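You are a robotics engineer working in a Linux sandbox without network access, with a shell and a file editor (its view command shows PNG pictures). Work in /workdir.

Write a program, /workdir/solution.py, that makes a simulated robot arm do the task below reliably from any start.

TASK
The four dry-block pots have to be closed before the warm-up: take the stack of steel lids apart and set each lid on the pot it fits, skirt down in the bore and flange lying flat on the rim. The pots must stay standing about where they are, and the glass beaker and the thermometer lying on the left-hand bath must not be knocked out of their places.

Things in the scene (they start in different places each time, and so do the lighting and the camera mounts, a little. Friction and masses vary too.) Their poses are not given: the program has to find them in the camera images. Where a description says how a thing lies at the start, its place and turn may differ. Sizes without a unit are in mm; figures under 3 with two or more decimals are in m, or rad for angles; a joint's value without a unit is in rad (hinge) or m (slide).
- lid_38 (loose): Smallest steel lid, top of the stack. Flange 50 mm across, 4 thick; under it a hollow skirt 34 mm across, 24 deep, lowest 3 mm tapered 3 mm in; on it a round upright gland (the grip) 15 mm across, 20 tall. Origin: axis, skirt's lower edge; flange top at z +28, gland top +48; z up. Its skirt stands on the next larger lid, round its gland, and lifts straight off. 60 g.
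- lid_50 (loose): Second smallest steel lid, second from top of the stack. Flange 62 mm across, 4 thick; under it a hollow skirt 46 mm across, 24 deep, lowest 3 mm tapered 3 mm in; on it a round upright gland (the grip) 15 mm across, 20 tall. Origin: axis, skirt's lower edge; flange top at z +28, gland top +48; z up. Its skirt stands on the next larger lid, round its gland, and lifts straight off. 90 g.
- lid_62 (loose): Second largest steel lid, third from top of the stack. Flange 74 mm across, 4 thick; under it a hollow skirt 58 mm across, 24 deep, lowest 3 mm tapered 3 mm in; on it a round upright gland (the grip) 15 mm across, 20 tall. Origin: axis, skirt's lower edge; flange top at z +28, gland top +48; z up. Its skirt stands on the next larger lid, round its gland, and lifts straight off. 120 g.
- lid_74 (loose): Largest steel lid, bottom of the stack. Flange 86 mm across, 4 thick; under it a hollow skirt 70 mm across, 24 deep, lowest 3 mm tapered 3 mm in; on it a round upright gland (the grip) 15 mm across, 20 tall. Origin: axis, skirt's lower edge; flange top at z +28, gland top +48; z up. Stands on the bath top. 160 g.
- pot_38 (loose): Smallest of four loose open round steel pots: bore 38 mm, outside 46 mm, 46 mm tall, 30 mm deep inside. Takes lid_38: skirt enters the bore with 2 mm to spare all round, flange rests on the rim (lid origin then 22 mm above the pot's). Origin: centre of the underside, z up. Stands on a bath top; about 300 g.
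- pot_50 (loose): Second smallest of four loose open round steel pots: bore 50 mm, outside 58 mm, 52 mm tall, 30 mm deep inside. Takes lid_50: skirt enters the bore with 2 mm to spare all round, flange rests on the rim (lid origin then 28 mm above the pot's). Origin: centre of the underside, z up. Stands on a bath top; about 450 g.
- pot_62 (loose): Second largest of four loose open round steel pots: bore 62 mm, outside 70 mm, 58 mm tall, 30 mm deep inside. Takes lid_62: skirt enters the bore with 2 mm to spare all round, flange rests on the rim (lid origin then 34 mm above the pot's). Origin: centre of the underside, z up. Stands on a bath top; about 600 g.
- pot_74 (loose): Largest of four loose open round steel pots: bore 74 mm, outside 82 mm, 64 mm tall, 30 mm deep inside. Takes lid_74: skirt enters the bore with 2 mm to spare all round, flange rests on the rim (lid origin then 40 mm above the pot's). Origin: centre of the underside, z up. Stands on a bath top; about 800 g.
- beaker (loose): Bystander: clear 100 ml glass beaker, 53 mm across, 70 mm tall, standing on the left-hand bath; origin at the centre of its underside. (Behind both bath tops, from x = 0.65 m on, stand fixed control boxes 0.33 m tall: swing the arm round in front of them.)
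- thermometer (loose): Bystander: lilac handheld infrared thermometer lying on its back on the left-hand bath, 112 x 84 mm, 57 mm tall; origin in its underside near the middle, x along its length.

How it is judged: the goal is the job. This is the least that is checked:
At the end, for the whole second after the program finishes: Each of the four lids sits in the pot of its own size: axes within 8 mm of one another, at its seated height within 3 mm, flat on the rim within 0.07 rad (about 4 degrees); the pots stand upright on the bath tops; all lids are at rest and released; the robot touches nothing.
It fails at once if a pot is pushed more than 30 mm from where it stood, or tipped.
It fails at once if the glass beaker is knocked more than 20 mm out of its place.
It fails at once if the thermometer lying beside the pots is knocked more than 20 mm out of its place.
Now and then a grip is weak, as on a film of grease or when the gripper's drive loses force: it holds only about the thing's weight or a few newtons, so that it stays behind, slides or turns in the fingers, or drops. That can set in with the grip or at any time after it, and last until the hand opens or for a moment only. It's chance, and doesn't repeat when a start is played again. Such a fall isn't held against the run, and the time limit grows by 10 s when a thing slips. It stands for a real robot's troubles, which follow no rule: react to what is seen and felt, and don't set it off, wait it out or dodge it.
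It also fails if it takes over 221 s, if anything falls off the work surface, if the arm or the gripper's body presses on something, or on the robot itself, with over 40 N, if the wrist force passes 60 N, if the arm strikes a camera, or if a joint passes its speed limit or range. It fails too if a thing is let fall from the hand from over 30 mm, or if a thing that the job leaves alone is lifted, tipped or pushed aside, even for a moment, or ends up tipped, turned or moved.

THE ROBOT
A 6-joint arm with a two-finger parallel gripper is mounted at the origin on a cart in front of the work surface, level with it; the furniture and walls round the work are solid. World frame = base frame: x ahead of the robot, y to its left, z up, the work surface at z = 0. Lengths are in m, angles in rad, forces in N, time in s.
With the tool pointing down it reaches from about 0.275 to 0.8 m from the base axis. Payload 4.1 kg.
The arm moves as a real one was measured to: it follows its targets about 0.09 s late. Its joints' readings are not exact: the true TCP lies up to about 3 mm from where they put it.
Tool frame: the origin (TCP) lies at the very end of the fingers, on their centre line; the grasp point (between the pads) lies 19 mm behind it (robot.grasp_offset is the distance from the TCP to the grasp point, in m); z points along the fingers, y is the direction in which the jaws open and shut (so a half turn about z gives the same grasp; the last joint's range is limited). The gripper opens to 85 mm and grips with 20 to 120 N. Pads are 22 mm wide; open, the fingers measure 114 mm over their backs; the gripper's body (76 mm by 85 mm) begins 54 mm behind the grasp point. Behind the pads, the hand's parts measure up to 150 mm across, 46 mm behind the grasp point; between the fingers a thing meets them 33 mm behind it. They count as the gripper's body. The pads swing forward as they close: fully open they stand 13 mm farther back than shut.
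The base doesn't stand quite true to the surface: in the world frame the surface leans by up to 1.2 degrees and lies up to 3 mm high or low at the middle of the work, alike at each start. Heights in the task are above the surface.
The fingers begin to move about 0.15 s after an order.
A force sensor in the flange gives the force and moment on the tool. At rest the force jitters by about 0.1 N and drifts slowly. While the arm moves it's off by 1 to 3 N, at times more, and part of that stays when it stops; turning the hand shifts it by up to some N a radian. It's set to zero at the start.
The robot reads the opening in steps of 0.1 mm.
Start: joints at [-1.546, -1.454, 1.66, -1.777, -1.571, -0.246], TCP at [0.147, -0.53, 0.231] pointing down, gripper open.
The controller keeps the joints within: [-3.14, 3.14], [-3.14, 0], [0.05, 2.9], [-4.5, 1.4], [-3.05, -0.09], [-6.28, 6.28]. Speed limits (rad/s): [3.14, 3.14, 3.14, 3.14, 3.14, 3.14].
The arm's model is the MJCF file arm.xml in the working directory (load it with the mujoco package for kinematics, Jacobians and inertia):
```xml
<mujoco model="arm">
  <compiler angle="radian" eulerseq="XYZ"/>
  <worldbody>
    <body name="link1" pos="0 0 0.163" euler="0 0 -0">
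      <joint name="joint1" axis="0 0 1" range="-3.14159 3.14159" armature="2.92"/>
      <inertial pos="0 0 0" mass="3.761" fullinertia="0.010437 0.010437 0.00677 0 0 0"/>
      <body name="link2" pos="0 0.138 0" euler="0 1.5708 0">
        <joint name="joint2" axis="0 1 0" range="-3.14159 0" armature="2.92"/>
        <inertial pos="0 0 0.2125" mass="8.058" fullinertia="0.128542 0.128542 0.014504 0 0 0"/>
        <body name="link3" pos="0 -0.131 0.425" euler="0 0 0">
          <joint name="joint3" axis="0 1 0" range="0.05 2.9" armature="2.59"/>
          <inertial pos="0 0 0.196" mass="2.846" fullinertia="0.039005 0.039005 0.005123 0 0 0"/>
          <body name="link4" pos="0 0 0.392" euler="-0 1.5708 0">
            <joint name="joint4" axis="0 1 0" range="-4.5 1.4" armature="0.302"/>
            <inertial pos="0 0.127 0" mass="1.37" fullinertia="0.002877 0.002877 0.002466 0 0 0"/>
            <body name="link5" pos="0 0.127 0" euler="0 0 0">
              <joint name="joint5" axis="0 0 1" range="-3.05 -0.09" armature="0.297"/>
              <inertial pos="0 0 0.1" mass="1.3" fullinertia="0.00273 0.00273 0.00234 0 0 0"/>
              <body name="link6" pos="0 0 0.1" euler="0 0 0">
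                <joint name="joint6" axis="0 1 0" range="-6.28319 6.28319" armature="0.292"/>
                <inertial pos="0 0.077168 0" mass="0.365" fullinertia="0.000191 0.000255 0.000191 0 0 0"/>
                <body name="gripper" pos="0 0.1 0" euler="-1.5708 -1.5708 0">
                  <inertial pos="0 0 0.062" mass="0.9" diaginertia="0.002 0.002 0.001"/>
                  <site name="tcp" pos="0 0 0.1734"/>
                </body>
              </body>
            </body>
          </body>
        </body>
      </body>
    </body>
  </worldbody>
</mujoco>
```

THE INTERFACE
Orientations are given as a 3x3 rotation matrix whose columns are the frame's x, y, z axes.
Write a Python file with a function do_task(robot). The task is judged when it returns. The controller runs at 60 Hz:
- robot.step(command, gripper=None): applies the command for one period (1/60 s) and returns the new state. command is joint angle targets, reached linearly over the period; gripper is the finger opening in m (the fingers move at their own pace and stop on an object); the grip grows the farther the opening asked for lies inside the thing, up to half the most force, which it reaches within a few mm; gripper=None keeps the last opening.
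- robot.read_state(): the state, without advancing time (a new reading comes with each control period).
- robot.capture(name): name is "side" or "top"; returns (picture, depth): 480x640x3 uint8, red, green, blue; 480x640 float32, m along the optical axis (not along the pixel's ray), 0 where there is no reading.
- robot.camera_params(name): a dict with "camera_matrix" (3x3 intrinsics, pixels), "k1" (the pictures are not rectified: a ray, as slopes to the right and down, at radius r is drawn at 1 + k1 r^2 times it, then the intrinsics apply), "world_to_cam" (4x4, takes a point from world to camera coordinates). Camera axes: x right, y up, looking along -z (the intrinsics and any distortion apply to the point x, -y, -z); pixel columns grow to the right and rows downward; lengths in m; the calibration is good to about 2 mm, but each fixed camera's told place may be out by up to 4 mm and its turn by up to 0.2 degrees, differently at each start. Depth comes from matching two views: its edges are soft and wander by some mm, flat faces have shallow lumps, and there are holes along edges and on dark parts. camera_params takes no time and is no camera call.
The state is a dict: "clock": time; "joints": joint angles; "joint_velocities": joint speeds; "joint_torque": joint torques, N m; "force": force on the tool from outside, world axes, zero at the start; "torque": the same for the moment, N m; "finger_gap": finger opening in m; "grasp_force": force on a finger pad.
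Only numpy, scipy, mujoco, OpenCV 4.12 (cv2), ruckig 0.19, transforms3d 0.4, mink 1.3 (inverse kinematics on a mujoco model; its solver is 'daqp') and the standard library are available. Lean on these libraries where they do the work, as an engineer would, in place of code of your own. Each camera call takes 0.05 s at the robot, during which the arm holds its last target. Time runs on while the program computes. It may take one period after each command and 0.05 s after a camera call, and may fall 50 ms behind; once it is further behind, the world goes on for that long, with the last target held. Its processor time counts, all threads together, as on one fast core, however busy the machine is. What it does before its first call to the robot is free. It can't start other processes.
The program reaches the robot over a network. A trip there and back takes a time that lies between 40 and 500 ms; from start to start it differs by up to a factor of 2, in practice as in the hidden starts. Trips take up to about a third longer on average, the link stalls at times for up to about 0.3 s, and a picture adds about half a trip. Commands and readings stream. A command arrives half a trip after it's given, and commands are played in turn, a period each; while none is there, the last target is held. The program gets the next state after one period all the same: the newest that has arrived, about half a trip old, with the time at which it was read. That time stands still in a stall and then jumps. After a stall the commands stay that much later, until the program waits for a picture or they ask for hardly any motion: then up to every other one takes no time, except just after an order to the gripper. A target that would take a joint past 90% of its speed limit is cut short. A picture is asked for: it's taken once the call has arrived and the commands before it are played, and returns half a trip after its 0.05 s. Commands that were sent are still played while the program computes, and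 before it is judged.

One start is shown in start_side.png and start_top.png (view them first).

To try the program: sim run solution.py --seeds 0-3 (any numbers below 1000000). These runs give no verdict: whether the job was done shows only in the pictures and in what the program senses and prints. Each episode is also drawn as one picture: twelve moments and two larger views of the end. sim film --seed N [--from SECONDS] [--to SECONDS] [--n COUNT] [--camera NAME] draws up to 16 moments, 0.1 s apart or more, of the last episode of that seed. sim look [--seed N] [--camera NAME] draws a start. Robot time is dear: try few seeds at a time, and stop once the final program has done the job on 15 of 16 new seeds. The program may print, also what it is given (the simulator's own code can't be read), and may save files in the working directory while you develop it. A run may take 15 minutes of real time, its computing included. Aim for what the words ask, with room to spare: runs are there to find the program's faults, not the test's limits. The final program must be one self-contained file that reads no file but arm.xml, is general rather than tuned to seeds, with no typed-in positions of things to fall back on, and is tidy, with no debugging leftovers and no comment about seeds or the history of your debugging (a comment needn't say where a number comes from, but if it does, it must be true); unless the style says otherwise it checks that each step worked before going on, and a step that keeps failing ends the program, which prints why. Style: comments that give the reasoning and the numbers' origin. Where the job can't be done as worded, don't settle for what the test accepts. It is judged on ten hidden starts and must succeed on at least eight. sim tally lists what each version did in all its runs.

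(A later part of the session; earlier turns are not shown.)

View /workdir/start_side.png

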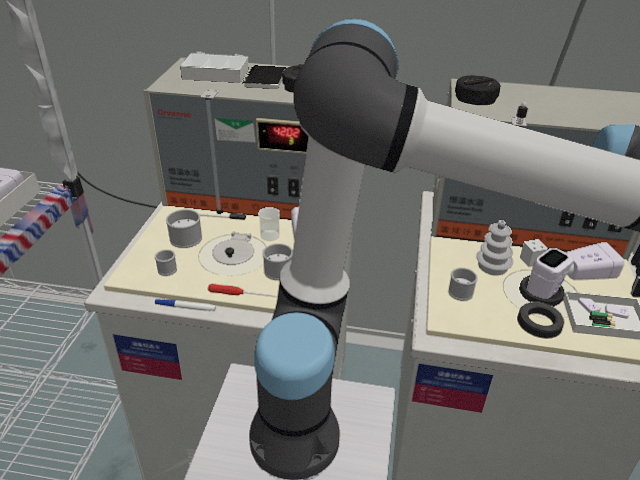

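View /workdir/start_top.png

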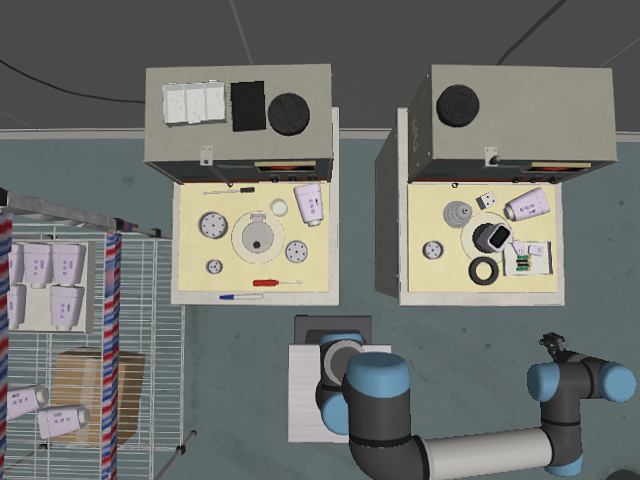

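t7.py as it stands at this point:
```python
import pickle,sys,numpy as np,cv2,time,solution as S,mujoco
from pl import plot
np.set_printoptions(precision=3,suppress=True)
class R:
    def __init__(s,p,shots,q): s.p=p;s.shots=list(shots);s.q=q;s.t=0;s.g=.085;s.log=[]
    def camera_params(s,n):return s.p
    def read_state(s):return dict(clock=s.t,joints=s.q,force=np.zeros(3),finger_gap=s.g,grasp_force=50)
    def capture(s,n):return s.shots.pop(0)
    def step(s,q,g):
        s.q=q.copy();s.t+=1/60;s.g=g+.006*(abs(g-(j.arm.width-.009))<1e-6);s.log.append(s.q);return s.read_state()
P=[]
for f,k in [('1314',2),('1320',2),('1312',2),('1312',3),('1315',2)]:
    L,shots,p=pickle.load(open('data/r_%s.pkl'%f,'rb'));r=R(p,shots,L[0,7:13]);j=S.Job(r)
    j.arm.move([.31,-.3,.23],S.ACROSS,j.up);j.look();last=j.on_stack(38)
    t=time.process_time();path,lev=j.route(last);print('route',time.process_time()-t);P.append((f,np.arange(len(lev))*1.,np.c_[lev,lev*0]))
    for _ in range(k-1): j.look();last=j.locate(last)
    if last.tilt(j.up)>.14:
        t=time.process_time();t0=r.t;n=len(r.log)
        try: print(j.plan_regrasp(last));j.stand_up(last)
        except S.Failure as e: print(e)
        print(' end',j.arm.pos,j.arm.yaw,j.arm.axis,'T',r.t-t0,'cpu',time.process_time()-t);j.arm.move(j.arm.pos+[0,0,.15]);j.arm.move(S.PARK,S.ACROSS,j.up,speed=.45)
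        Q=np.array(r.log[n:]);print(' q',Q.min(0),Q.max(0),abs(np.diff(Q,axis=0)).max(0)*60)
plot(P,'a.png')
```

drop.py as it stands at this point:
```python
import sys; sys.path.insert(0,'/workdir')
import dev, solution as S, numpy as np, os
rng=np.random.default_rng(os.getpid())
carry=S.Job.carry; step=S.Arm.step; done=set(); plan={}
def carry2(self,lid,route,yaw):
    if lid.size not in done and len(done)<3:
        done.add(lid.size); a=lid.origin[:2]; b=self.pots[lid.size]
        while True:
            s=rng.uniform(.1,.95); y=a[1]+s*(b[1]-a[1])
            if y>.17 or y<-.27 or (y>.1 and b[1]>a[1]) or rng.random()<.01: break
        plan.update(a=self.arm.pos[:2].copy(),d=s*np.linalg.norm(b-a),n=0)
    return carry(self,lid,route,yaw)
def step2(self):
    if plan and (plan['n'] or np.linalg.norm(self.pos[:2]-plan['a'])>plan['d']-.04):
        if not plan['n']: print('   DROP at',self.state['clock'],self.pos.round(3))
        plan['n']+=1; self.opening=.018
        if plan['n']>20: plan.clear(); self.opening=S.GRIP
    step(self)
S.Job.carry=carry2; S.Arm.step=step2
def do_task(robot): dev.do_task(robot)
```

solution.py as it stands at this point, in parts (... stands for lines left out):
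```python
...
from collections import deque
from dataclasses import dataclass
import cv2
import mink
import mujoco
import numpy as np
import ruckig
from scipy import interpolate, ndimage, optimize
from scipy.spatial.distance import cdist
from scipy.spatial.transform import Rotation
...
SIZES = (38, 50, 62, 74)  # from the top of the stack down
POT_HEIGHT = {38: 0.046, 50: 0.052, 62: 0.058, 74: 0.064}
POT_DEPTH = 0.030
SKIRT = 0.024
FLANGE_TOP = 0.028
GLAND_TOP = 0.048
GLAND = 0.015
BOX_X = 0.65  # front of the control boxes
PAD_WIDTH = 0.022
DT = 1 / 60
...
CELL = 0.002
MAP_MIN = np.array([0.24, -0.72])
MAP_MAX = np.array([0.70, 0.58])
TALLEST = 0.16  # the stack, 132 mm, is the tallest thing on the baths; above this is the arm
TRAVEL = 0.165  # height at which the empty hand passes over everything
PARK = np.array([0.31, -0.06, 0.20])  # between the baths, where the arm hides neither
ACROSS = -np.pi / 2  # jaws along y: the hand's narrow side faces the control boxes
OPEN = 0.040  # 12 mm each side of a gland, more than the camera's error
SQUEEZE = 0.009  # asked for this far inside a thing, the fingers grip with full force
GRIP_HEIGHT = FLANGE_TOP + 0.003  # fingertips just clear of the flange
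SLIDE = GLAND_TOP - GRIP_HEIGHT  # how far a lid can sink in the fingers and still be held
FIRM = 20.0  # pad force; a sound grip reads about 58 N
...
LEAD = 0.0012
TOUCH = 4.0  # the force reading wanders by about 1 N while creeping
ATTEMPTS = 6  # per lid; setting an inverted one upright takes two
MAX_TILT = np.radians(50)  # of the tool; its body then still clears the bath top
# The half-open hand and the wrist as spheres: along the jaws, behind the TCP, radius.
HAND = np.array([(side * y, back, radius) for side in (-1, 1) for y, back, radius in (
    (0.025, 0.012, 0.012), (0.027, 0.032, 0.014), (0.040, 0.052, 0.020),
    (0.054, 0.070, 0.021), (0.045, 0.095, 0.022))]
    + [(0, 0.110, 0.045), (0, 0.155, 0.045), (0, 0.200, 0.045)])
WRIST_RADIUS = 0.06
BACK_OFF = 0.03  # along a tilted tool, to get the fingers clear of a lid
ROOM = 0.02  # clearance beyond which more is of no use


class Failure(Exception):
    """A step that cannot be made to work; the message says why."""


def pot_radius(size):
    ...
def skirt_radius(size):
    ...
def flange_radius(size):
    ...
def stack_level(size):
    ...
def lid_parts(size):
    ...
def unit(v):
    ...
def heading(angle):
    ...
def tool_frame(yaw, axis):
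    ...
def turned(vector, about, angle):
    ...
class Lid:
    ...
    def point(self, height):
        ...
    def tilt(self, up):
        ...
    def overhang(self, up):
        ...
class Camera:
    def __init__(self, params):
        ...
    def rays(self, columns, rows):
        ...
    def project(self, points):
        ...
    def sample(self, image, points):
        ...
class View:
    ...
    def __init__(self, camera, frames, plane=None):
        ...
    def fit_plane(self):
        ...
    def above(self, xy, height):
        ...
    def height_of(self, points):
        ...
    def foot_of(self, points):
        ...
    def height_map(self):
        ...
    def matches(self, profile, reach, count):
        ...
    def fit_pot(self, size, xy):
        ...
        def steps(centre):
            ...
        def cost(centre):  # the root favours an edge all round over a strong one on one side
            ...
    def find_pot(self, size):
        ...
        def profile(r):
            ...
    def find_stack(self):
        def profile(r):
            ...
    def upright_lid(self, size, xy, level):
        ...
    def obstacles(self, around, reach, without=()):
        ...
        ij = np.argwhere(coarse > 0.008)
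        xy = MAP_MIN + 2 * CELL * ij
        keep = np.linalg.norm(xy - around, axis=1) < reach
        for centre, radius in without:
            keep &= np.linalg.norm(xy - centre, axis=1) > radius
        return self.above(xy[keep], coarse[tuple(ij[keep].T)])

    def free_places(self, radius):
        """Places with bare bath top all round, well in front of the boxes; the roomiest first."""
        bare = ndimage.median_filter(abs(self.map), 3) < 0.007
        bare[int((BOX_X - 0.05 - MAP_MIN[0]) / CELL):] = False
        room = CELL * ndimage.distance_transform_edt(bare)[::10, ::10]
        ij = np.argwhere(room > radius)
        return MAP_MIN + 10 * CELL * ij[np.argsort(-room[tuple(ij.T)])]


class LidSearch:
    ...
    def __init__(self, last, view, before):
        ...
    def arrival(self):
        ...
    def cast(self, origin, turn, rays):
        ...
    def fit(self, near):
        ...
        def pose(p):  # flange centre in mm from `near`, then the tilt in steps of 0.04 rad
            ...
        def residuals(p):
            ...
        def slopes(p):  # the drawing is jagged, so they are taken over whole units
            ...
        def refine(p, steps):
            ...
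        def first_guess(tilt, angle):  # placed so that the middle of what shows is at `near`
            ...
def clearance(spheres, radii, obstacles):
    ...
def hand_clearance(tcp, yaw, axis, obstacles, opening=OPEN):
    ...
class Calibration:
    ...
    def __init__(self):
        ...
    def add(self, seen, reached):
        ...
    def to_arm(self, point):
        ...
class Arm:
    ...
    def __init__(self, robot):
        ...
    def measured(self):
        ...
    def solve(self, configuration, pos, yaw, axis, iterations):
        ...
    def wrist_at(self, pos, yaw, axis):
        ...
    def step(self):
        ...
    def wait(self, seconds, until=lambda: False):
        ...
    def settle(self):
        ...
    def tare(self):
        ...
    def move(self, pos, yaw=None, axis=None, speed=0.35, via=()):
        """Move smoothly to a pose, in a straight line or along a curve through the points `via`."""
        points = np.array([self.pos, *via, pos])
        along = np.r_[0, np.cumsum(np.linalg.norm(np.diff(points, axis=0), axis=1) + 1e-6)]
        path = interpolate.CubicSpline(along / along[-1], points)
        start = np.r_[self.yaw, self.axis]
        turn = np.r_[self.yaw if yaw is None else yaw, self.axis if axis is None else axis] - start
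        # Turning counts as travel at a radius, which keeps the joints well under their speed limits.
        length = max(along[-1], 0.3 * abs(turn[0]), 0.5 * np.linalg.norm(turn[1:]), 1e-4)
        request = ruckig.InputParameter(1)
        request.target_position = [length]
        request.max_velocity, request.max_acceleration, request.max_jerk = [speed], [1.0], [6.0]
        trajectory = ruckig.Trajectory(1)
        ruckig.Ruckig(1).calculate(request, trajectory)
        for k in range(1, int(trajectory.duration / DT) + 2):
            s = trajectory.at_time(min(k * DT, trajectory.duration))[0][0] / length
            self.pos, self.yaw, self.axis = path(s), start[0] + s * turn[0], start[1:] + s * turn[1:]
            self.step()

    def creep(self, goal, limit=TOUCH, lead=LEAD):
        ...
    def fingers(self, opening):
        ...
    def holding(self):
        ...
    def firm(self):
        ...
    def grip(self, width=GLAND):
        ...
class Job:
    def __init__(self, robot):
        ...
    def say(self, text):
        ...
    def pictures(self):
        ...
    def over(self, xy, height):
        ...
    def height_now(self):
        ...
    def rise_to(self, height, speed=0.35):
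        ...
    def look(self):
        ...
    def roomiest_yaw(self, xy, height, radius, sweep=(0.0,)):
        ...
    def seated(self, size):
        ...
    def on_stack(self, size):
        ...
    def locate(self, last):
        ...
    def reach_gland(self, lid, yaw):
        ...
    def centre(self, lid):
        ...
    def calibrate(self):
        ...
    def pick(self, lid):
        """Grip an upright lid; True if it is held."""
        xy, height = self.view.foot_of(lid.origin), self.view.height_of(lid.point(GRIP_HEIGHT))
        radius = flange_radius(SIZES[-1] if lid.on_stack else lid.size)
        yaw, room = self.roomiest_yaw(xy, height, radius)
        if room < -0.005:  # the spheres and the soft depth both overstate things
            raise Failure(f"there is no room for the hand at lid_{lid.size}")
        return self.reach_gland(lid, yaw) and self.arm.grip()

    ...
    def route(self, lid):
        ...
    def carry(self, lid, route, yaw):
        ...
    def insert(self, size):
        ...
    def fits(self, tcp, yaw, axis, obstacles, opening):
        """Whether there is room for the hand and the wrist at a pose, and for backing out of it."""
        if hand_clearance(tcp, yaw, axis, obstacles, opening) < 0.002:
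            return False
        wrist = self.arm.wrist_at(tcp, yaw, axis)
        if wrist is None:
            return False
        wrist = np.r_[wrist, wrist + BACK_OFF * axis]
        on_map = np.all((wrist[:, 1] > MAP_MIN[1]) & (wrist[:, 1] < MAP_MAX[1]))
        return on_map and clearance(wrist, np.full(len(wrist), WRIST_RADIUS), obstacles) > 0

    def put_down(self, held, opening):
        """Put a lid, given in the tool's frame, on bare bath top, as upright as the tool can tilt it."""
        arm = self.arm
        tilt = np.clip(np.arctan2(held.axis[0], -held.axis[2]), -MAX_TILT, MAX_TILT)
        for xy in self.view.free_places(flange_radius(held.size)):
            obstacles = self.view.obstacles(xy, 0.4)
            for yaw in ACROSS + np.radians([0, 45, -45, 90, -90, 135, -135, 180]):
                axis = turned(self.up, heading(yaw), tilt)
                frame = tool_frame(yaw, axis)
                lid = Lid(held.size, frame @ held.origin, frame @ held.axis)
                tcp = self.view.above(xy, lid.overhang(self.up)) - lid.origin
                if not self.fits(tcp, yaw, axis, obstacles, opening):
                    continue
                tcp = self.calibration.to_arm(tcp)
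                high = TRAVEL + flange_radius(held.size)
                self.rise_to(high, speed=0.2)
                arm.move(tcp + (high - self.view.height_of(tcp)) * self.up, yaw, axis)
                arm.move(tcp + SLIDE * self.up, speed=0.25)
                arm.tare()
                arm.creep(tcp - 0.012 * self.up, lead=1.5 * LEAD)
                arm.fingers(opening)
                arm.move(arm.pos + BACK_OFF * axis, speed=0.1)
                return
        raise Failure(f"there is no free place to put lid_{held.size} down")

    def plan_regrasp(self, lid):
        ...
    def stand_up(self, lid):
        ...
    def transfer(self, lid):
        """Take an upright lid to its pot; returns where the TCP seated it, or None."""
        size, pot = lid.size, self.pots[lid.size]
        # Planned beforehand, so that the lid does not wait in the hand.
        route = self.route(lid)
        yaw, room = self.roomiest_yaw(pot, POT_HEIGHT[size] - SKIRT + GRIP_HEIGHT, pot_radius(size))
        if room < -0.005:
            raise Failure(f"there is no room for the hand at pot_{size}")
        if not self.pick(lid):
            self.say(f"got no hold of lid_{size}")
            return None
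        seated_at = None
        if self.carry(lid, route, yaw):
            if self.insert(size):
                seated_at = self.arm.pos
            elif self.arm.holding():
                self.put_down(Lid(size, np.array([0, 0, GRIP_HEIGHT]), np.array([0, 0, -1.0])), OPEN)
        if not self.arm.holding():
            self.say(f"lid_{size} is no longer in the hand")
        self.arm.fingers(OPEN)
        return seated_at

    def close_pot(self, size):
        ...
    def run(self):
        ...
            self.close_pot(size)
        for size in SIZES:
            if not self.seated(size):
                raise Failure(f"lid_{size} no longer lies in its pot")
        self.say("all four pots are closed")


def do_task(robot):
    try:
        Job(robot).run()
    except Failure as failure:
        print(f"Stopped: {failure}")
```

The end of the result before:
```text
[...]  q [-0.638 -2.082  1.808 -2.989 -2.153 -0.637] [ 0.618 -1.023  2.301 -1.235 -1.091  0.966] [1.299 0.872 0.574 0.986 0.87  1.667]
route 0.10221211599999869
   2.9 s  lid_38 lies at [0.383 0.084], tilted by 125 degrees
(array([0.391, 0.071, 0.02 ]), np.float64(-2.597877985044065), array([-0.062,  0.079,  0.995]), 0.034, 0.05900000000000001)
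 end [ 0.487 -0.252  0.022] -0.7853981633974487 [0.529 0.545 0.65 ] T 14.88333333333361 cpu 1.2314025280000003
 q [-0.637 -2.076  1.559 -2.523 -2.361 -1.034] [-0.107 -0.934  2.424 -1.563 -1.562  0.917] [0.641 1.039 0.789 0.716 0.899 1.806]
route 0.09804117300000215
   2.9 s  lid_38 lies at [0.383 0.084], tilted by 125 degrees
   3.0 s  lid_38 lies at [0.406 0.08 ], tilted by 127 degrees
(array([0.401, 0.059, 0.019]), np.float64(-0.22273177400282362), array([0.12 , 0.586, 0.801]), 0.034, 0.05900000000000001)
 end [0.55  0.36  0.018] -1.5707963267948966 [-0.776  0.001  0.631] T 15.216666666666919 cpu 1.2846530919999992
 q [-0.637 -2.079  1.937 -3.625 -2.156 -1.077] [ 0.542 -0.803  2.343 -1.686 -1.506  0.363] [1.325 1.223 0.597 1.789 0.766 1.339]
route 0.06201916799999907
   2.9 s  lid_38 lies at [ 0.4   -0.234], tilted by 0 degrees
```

```bash
cd /workdir; python - <<'E'
s=open('solution.py').read()
def sub(a,b):
    global s
    assert s.count(a)==1,(a,s.count(a)); s=s.replace(a,b)
sub('''    def free_places(self, radius):
        """Places with bare bath top all round, well in front of the boxes; the roomiest first."""''','''    def free_places(self, radius, near):
        """Places with bare bath top all round, well in front of the boxes; roomy and near ones first."""''')
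sub('''        return MAP_MIN + 10 * CELL * ij[np.argsort(-room[tuple(ij.T)])]
''','''        xy = MAP_MIN + 10 * CELL * ij
        return xy[np.argsort(0.1 * np.linalg.norm(xy - near, axis=1) - room[tuple(ij.T)])]
''')
sub("free_places(flange_radius(held.size))","free_places(flange_radius(held.size), arm.pos[:2])")
sub("obstacles, opening) < 0.002:","obstacles, opening) < TIGHT:")
sub("        if room < -0.005:  # the spheres and the soft depth both overstate things\n","        if room < TIGHT:\n")
sub("        if room < -0.005:\n","        if room < TIGHT:\n")
sub("ROOM = 0.02 ","TIGHT = -0.005  # least clearance accepted: the spheres and the soft depth both overstate things\nROOM = 0.02 ")
open('solution.py','w').write(s)
E
python t7.py
```

View /workdir/a.png

```text
route 0.09462766100000053
   2.9 s  lid_38 lies at [0.41  0.244], tilted by 127 degrees
(array([0.418, 0.261, 0.019]), np.float64(-0.4660479272330065), array([-0.214, -0.402,  0.89 ]), 0.034, 0.05900000000000001)
 end [0.44  0.369 0.02 ] -3.141592653589793 [-0.012 -0.766  0.643] T 15.766666666666893 cpu 1.0618492699999997
 q [-0.636 -2.073  2.125 -2.929 -1.564 -1.039] [ 0.11  -1.036  2.453 -1.709 -0.702  1.755] [0.708 0.759 0.329 1.085 0.924 2.276]
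route 0.034440837
   2.9 s  lid_38 lies at [0.492 0.33 ], tilted by 128 degrees
(array([0.51 , 0.321, 0.014]), np.float64(-2.031422494345884), array([-0.563,  0.274,  0.78 ]), 0.034, 0.05900000000000001)
 end [0.386 0.207 0.011] -0.7853981633974483 [0.527 0.547 0.651] T 15.400000000000247 cpu 1.3502167519999997
 q [-0.638 -2.082  1.459 -2.989 -2.153 -0.637] [ 0.618 -0.942  2.301 -1.081 -1.56   0.966] [1.446 1.157 1.077 1.137 0.668 1.667]
route 0.11096001299999969
   2.9 s  lid_38 lies at [0.383 0.084], tilted by 125 degrees
(array([0.391, 0.071, 0.02 ]), np.float64(-2.597877985044065), array([-0.062,  0.079,  0.995]), 0.034, 0.05900000000000001)
 end [0.407 0.228 0.02 ] -0.7853981633974487 [0.529 0.545 0.65 ] T 14.88333333333361 cpu 1.2595796780000015
 q [-0.637 -2.076  1.34  -2.523 -1.889 -0.637] [ 0.397 -0.898  2.424 -1.033 -1.562  0.917] [1.485 1.213 1.227 1.115 0.641 1.806]
route 0.1282267879999992
   2.9 s  lid_38 lies at [0.383 0.084], tilted by 125 degrees
   3.0 s  lid_38 lies at [0.406 0.08 ], tilted by 127 degrees
(array([0.401, 0.059, 0.019]), np.float64(-0.22273177400282362), array([0.12 , 0.586, 0.801]), 0.034, 0.05900000000000001)
 end [0.393 0.207 0.016] -2.356194490192344 [-0.554  0.54   0.634] T 15.500000000000236 cpu 1.5362781179999985
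 q [-0.637 -2.124  1.943 -3.151 -2.442 -1.077] [ 0.655 -1.034  2.402 -1.686 -1.562  1.354] [1.718 1.081 0.392 1.222 1.272 2.464]
route 0.03900969800000098
   2.9 s  lid_38 lies at [ 0.4   -0.234], tilted by 0 degrees
```

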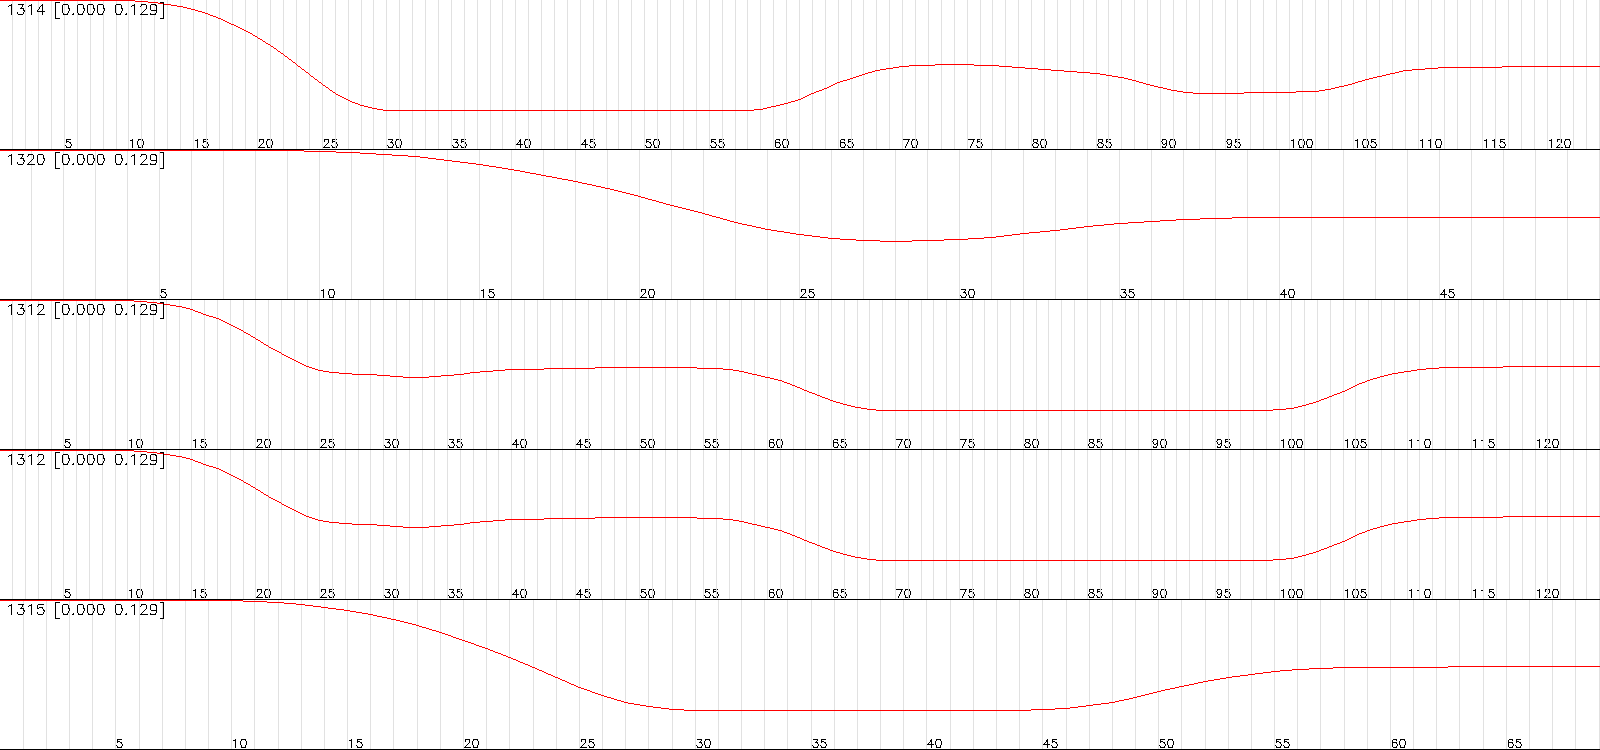

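```bash
cd /workdir; python - <<'E'
s=open('solution.py').read()
a="0.3 * abs(turn[0]), 0.5 * np.linalg.norm(turn[1:]), 1e-4)"
assert a in s
s=s.replace(a,"0.3 * abs(turn[0]) + 0.4 * np.linalg.norm(turn[1:]), 1e-4)")
open('solution.py','w').write(s)
s=open('drop.py').read()
s=s.replace("len(done)<3:","len(done)<2:\n        route=(route[0],route[1]*0+.135)").replace("rng.uniform(.1,.95)","rng.uniform(.35,.7)")
s=s.replace("def do_task","""cp=S.Job.close_pot
def cp2(self,size):
    if size>50 or self.arm.state['clock']>125: raise S.Failure('harness end')
    cp(self,size)
S.Job.close_pot=cp2
def do_task""")
open('drop2.py','w').write(s)
E
time sim run drop2.py --seeds 4-7
```

```text
seed 4: stopped at 26.24 s: the program stopped with an error, or used up its computing time (26.24 s, 0.28 s of it while the program computed)
  peaks (forces smoothed over 0.04 s; joint_speed as a share of its limit): {'wrist_N': 8.51, 'joint_speed': 0.56}
  printed:
    Traceback (most recent call last):
      File "/workdir/drop2.py", line 26, in do_task
        def do_task(robot): dev.do_task(robot)
                            ~~~~~~~~~~~^^^^^^^
      File "/workdir/dev.py", line 17, in do_task
        try: S.do_task(r)
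             ~~~~~~~~~^^^
      File "/workdir/solution.py", line 981, in do_task
        Job(robot).run()
        ~~~~~~~~~~~~~~^^
      File "/workdir/solution.py", line 972, in run
        self.close_pot(size)
        ~~~~~~~~~~~~~~^^^^^^
      File "/workdir/drop2.py", line 24, in cp2
        cp(self,size)
        ~~^^^^^^^^^^^
      File "/workdir/solution.py", line 956, in close_pot
        seated_at = self.transfer(lid)
      File "/workdir/solution.py", line 935, in transfer
        if self.carry(lid, route, yaw):
           ~~~~~~~~~~^^^^^^^^^^^^^^^^^
      File "/workdir/drop2.py", line 13, in carry2
        return carry(self,lid,route,yaw)
      File "/workdir/solution.py", line 800, in carry
        arm.move(points[-1], yaw, via=points[1:-1], speed=0.3)
        ~~~~~~~~^^^^^^^^^^^^^^^^^^^^^^^^^^^^^^^^^^^^^^^^^^^^^^
      File "/workdir/solution.py", line 550, in move
        self.step()
        ~~~~~~~~~^^
      File "/workdir/drop2.py", line 18, in step2
        if plan['n']>20: plan.clear(); self.opening=S.GRIP
                                                    ^^^^^^
    AttributeError: module 'solution' has no attribute 'GRIP'
    data/r_1546.pkl
       calib at [ 0.375 -0.329  0.112] residual [ 4.  -6.3  0.1] rise -0.1
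      16.8 s  camera to arm: [ 4.  -6.3 -0.1] mm
       DROP at 25.8 [0.366 0.09  0.163]
seed 5: stopped at 32.13 s: the program stopped with an error, or used up its computing time (32.13 s, 0.26 s of it while the program computed)
  peaks (forces smoothed over 0.04 s; joint_speed as a share of its limit): {'wrist_N': 7.78, 'joint_speed': 0.56}
  printed:
    Traceback (most recent call last):
      File "/workdir/drop2.py", line 26, in do_task
        def do_task(robot): dev.do_task(robot)
                            ~~~~~~~~~~~^^^^^^^
      File "/workdir/dev.py", line 17, in do_task
        try: S.do_task(r)
             ~~~~~~~~~^^^
      File "/workdir/solution.py", line 981, in do_task
        Job(robot).run()
        ~~~~~~~~~~~~~~^^
      File "/workdir/solution.py", line 972, in run
        self.close_pot(size)
        ~~~~~~~~~~~~~~^^^^^^
      File "/workdir/drop2.py", line 24, in cp2
        cp(self,size)
        ~~^^^^^^^^^^^
      File "/workdir/solution.py", line 956, in close_pot
        seated_at = self.transfer(lid)
      File "/workdir/solution.py", line 935, in transfer
        if self.carry(lid, route, yaw):
           ~~~~~~~~~~^^^^^^^^^^^^^^^^^
      File "/workdir/drop2.py", line 13, in carry2
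        return carry(self,lid,route,yaw)
      File "/workdir/solution.py", line 800, in carry
        arm.move(points[-1], yaw, via=points[1:-1], speed=0.3)
        ~~~~~~~~^^^^^^^^^^^^^^^^^^^^^^^^^^^^^^^^^^^^^^^^^^^^^^
      File "/workdir/solution.py", line 550, in move
        self.step()
        ~~~~~~~~~^^
      File "/workdir/drop2.py", line 18, in step2
        if plan['n']>20: plan.clear(); self.opening=S.GRIP
                                                    ^^^^^^
    AttributeError: module 'solution' has no attribute 'GRIP'
    data/r_1548.pkl
       calib at [0.443 0.425 0.112] residual [-0.  -0.2  0. ] rise 0.0
      20.8 s  camera to arm: [-0.  -0.2  0. ] mm
       DROP at 31.6 [ 0.365 -0.034  0.163]
seed 6: stopped at 32.13 s: the program stopped with an error, or used up its computing time (32.13 s, 0.25 s of it while the program computed)
  peaks (forces smoothed over 0.04 s; joint_speed as a share of its limit): {'wrist_N': 8.75, 'joint_speed': 0.65}
  printed:
    Traceback (most recent call last):
      File "/workdir/drop2.py", line 26, in do_task
        def do_task(robot): dev.do_task(robot)
                            ~~~~~~~~~~~^^^^^^^
      File "/workdir/dev.py", line 17, in do_task
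        try: S.do_task(r)
             ~~~~~~~~~^^^
      File "/workdir/solution.py", line 981, in do_task
        Job(robot).run()
        ~~~~~~~~~~~~~~^^
      File "/workdir/solution.py", line 972, in run
        self.close_pot(size)
        ~~~~~~~~~~~~~~^^^^^^
      File "/workdir/drop2.py", line 24, in cp2
        cp(self,size)
        ~~^^^^^^^^^^^
      File "/workdir/solution.py", line 956, in close_pot
        seated_at = self.transfer(lid)
      File "/workdir/solution.py", line 935, in transfer
        if self.carry(lid, route, yaw):
           ~~~~~~~~~~^^^^^^^^^^^^^^^^^
      File "/workdir/drop2.py", line 13, in carry2
        return carry(self,lid,route,yaw)
      File "/workdir/solution.py", line 800, in carry
        arm.move(points[-1], yaw, via=points[1:-1], speed=0.3)
        ~~~~~~~~^^^^^^^^^^^^^^^^^^^^^^^^^^^^^^^^^^^^^^^^^^^^^^
      File "/workdir/solution.py", line 550, in move
        self.step()
        ~~~~~~~~~^^
      File "/workdir/drop2.py", line 18, in step2
        if plan['n']>20: plan.clear(); self.opening=S.GRIP
                                                    ^^^^^^
    AttributeError: module 'solution' has no attribute 'GRIP'
    data/r_1549.pkl
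       calib at [0.408 0.114 0.114] residual [1.3 0.2 0. ] rise -2.0
      22.1 s  camera to arm: [ 1.3  0.2 -1.9] mm
       DROP at 31.65 [ 0.374 -0.071  0.163]
seed 7: stopped at 31.37 s: the program stopped with an error, or used up its computing time (31.37 s, 0.26 s of it while the program computed)
  peaks (forces smoothed over 0.04 s; joint_speed as a share of its limit): {'wrist_N': 8.15, 'joint_speed': 0.58}
  printed:
    Traceback (most recent call last):
      File "/workdir/drop2.py", line 26, in do_task
        def do_task(robot): dev.do_task(robot)
                            ~~~~~~~~~~~^^^^^^^
      File "/workdir/dev.py", line 17, in do_task
        try: S.do_task(r)
             ~~~~~~~~~^^^
      File "/workdir/solution.py", line 981, in do_task
        Job(robot).run()
        ~~~~~~~~~~~~~~^^
      File "/workdir/solution.py", line 972, in run
        self.close_pot(size)
        ~~~~~~~~~~~~~~^^^^^^
      File "/workdir/drop2.py", line 24, in cp2
        cp(self,size)
        ~~^^^^^^^^^^^
      File "/workdir/solution.py", line 956, in close_pot
        seated_at = self.transfer(lid)
      File "/workdir/solution.py", line 935, in transfer
        if self.carry(lid, route, yaw):
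           ~~~~~~~~~~^^^^^^^^^^^^^^^^^
      File "/workdir/drop2.py", line 13, in carry2
        return carry(self,lid,route,yaw)
      File "/workdir/solution.py", line 800, in carry
        arm.move(points[-1], yaw, via=points[1:-1], speed=0.3)
        ~~~~~~~~^^^^^^^^^^^^^^^^^^^^^^^^^^^^^^^^^^^^^^^^^^^^^^
      File "/workdir/solution.py", line 550, in move
        self.step()
        ~~~~~~~~~^^
      File "/workdir/drop2.py", line 18, in step2
        if plan['n']>20: plan.clear(); self.opening=S.GRIP
                                                    ^^^^^^
    AttributeError: module 'solution' has no attribute 'GRIP'
    data/r_1547.pkl
       calib at [0.392 0.435 0.107] residual [3.9 0.  0.1] rise 4.6
      21.7 s  camera to arm: [3.9 0.  4.6] mm
       DROP at 30.8917 [0.383 0.372 0.162]
seed 4 drawn, picture: /workdir/pics/film_18_4.png
seed 5 drawn, picture: /workdir/pics/film_18_5.png
seed 6 drawn, picture: /workdir/pics/film_18_6.png
seed 7 drawn, picture: /workdir/pics/film_18_7.png
4 run

real	3m10.658s
user	0m0.079s
sys	0m0.040s
```

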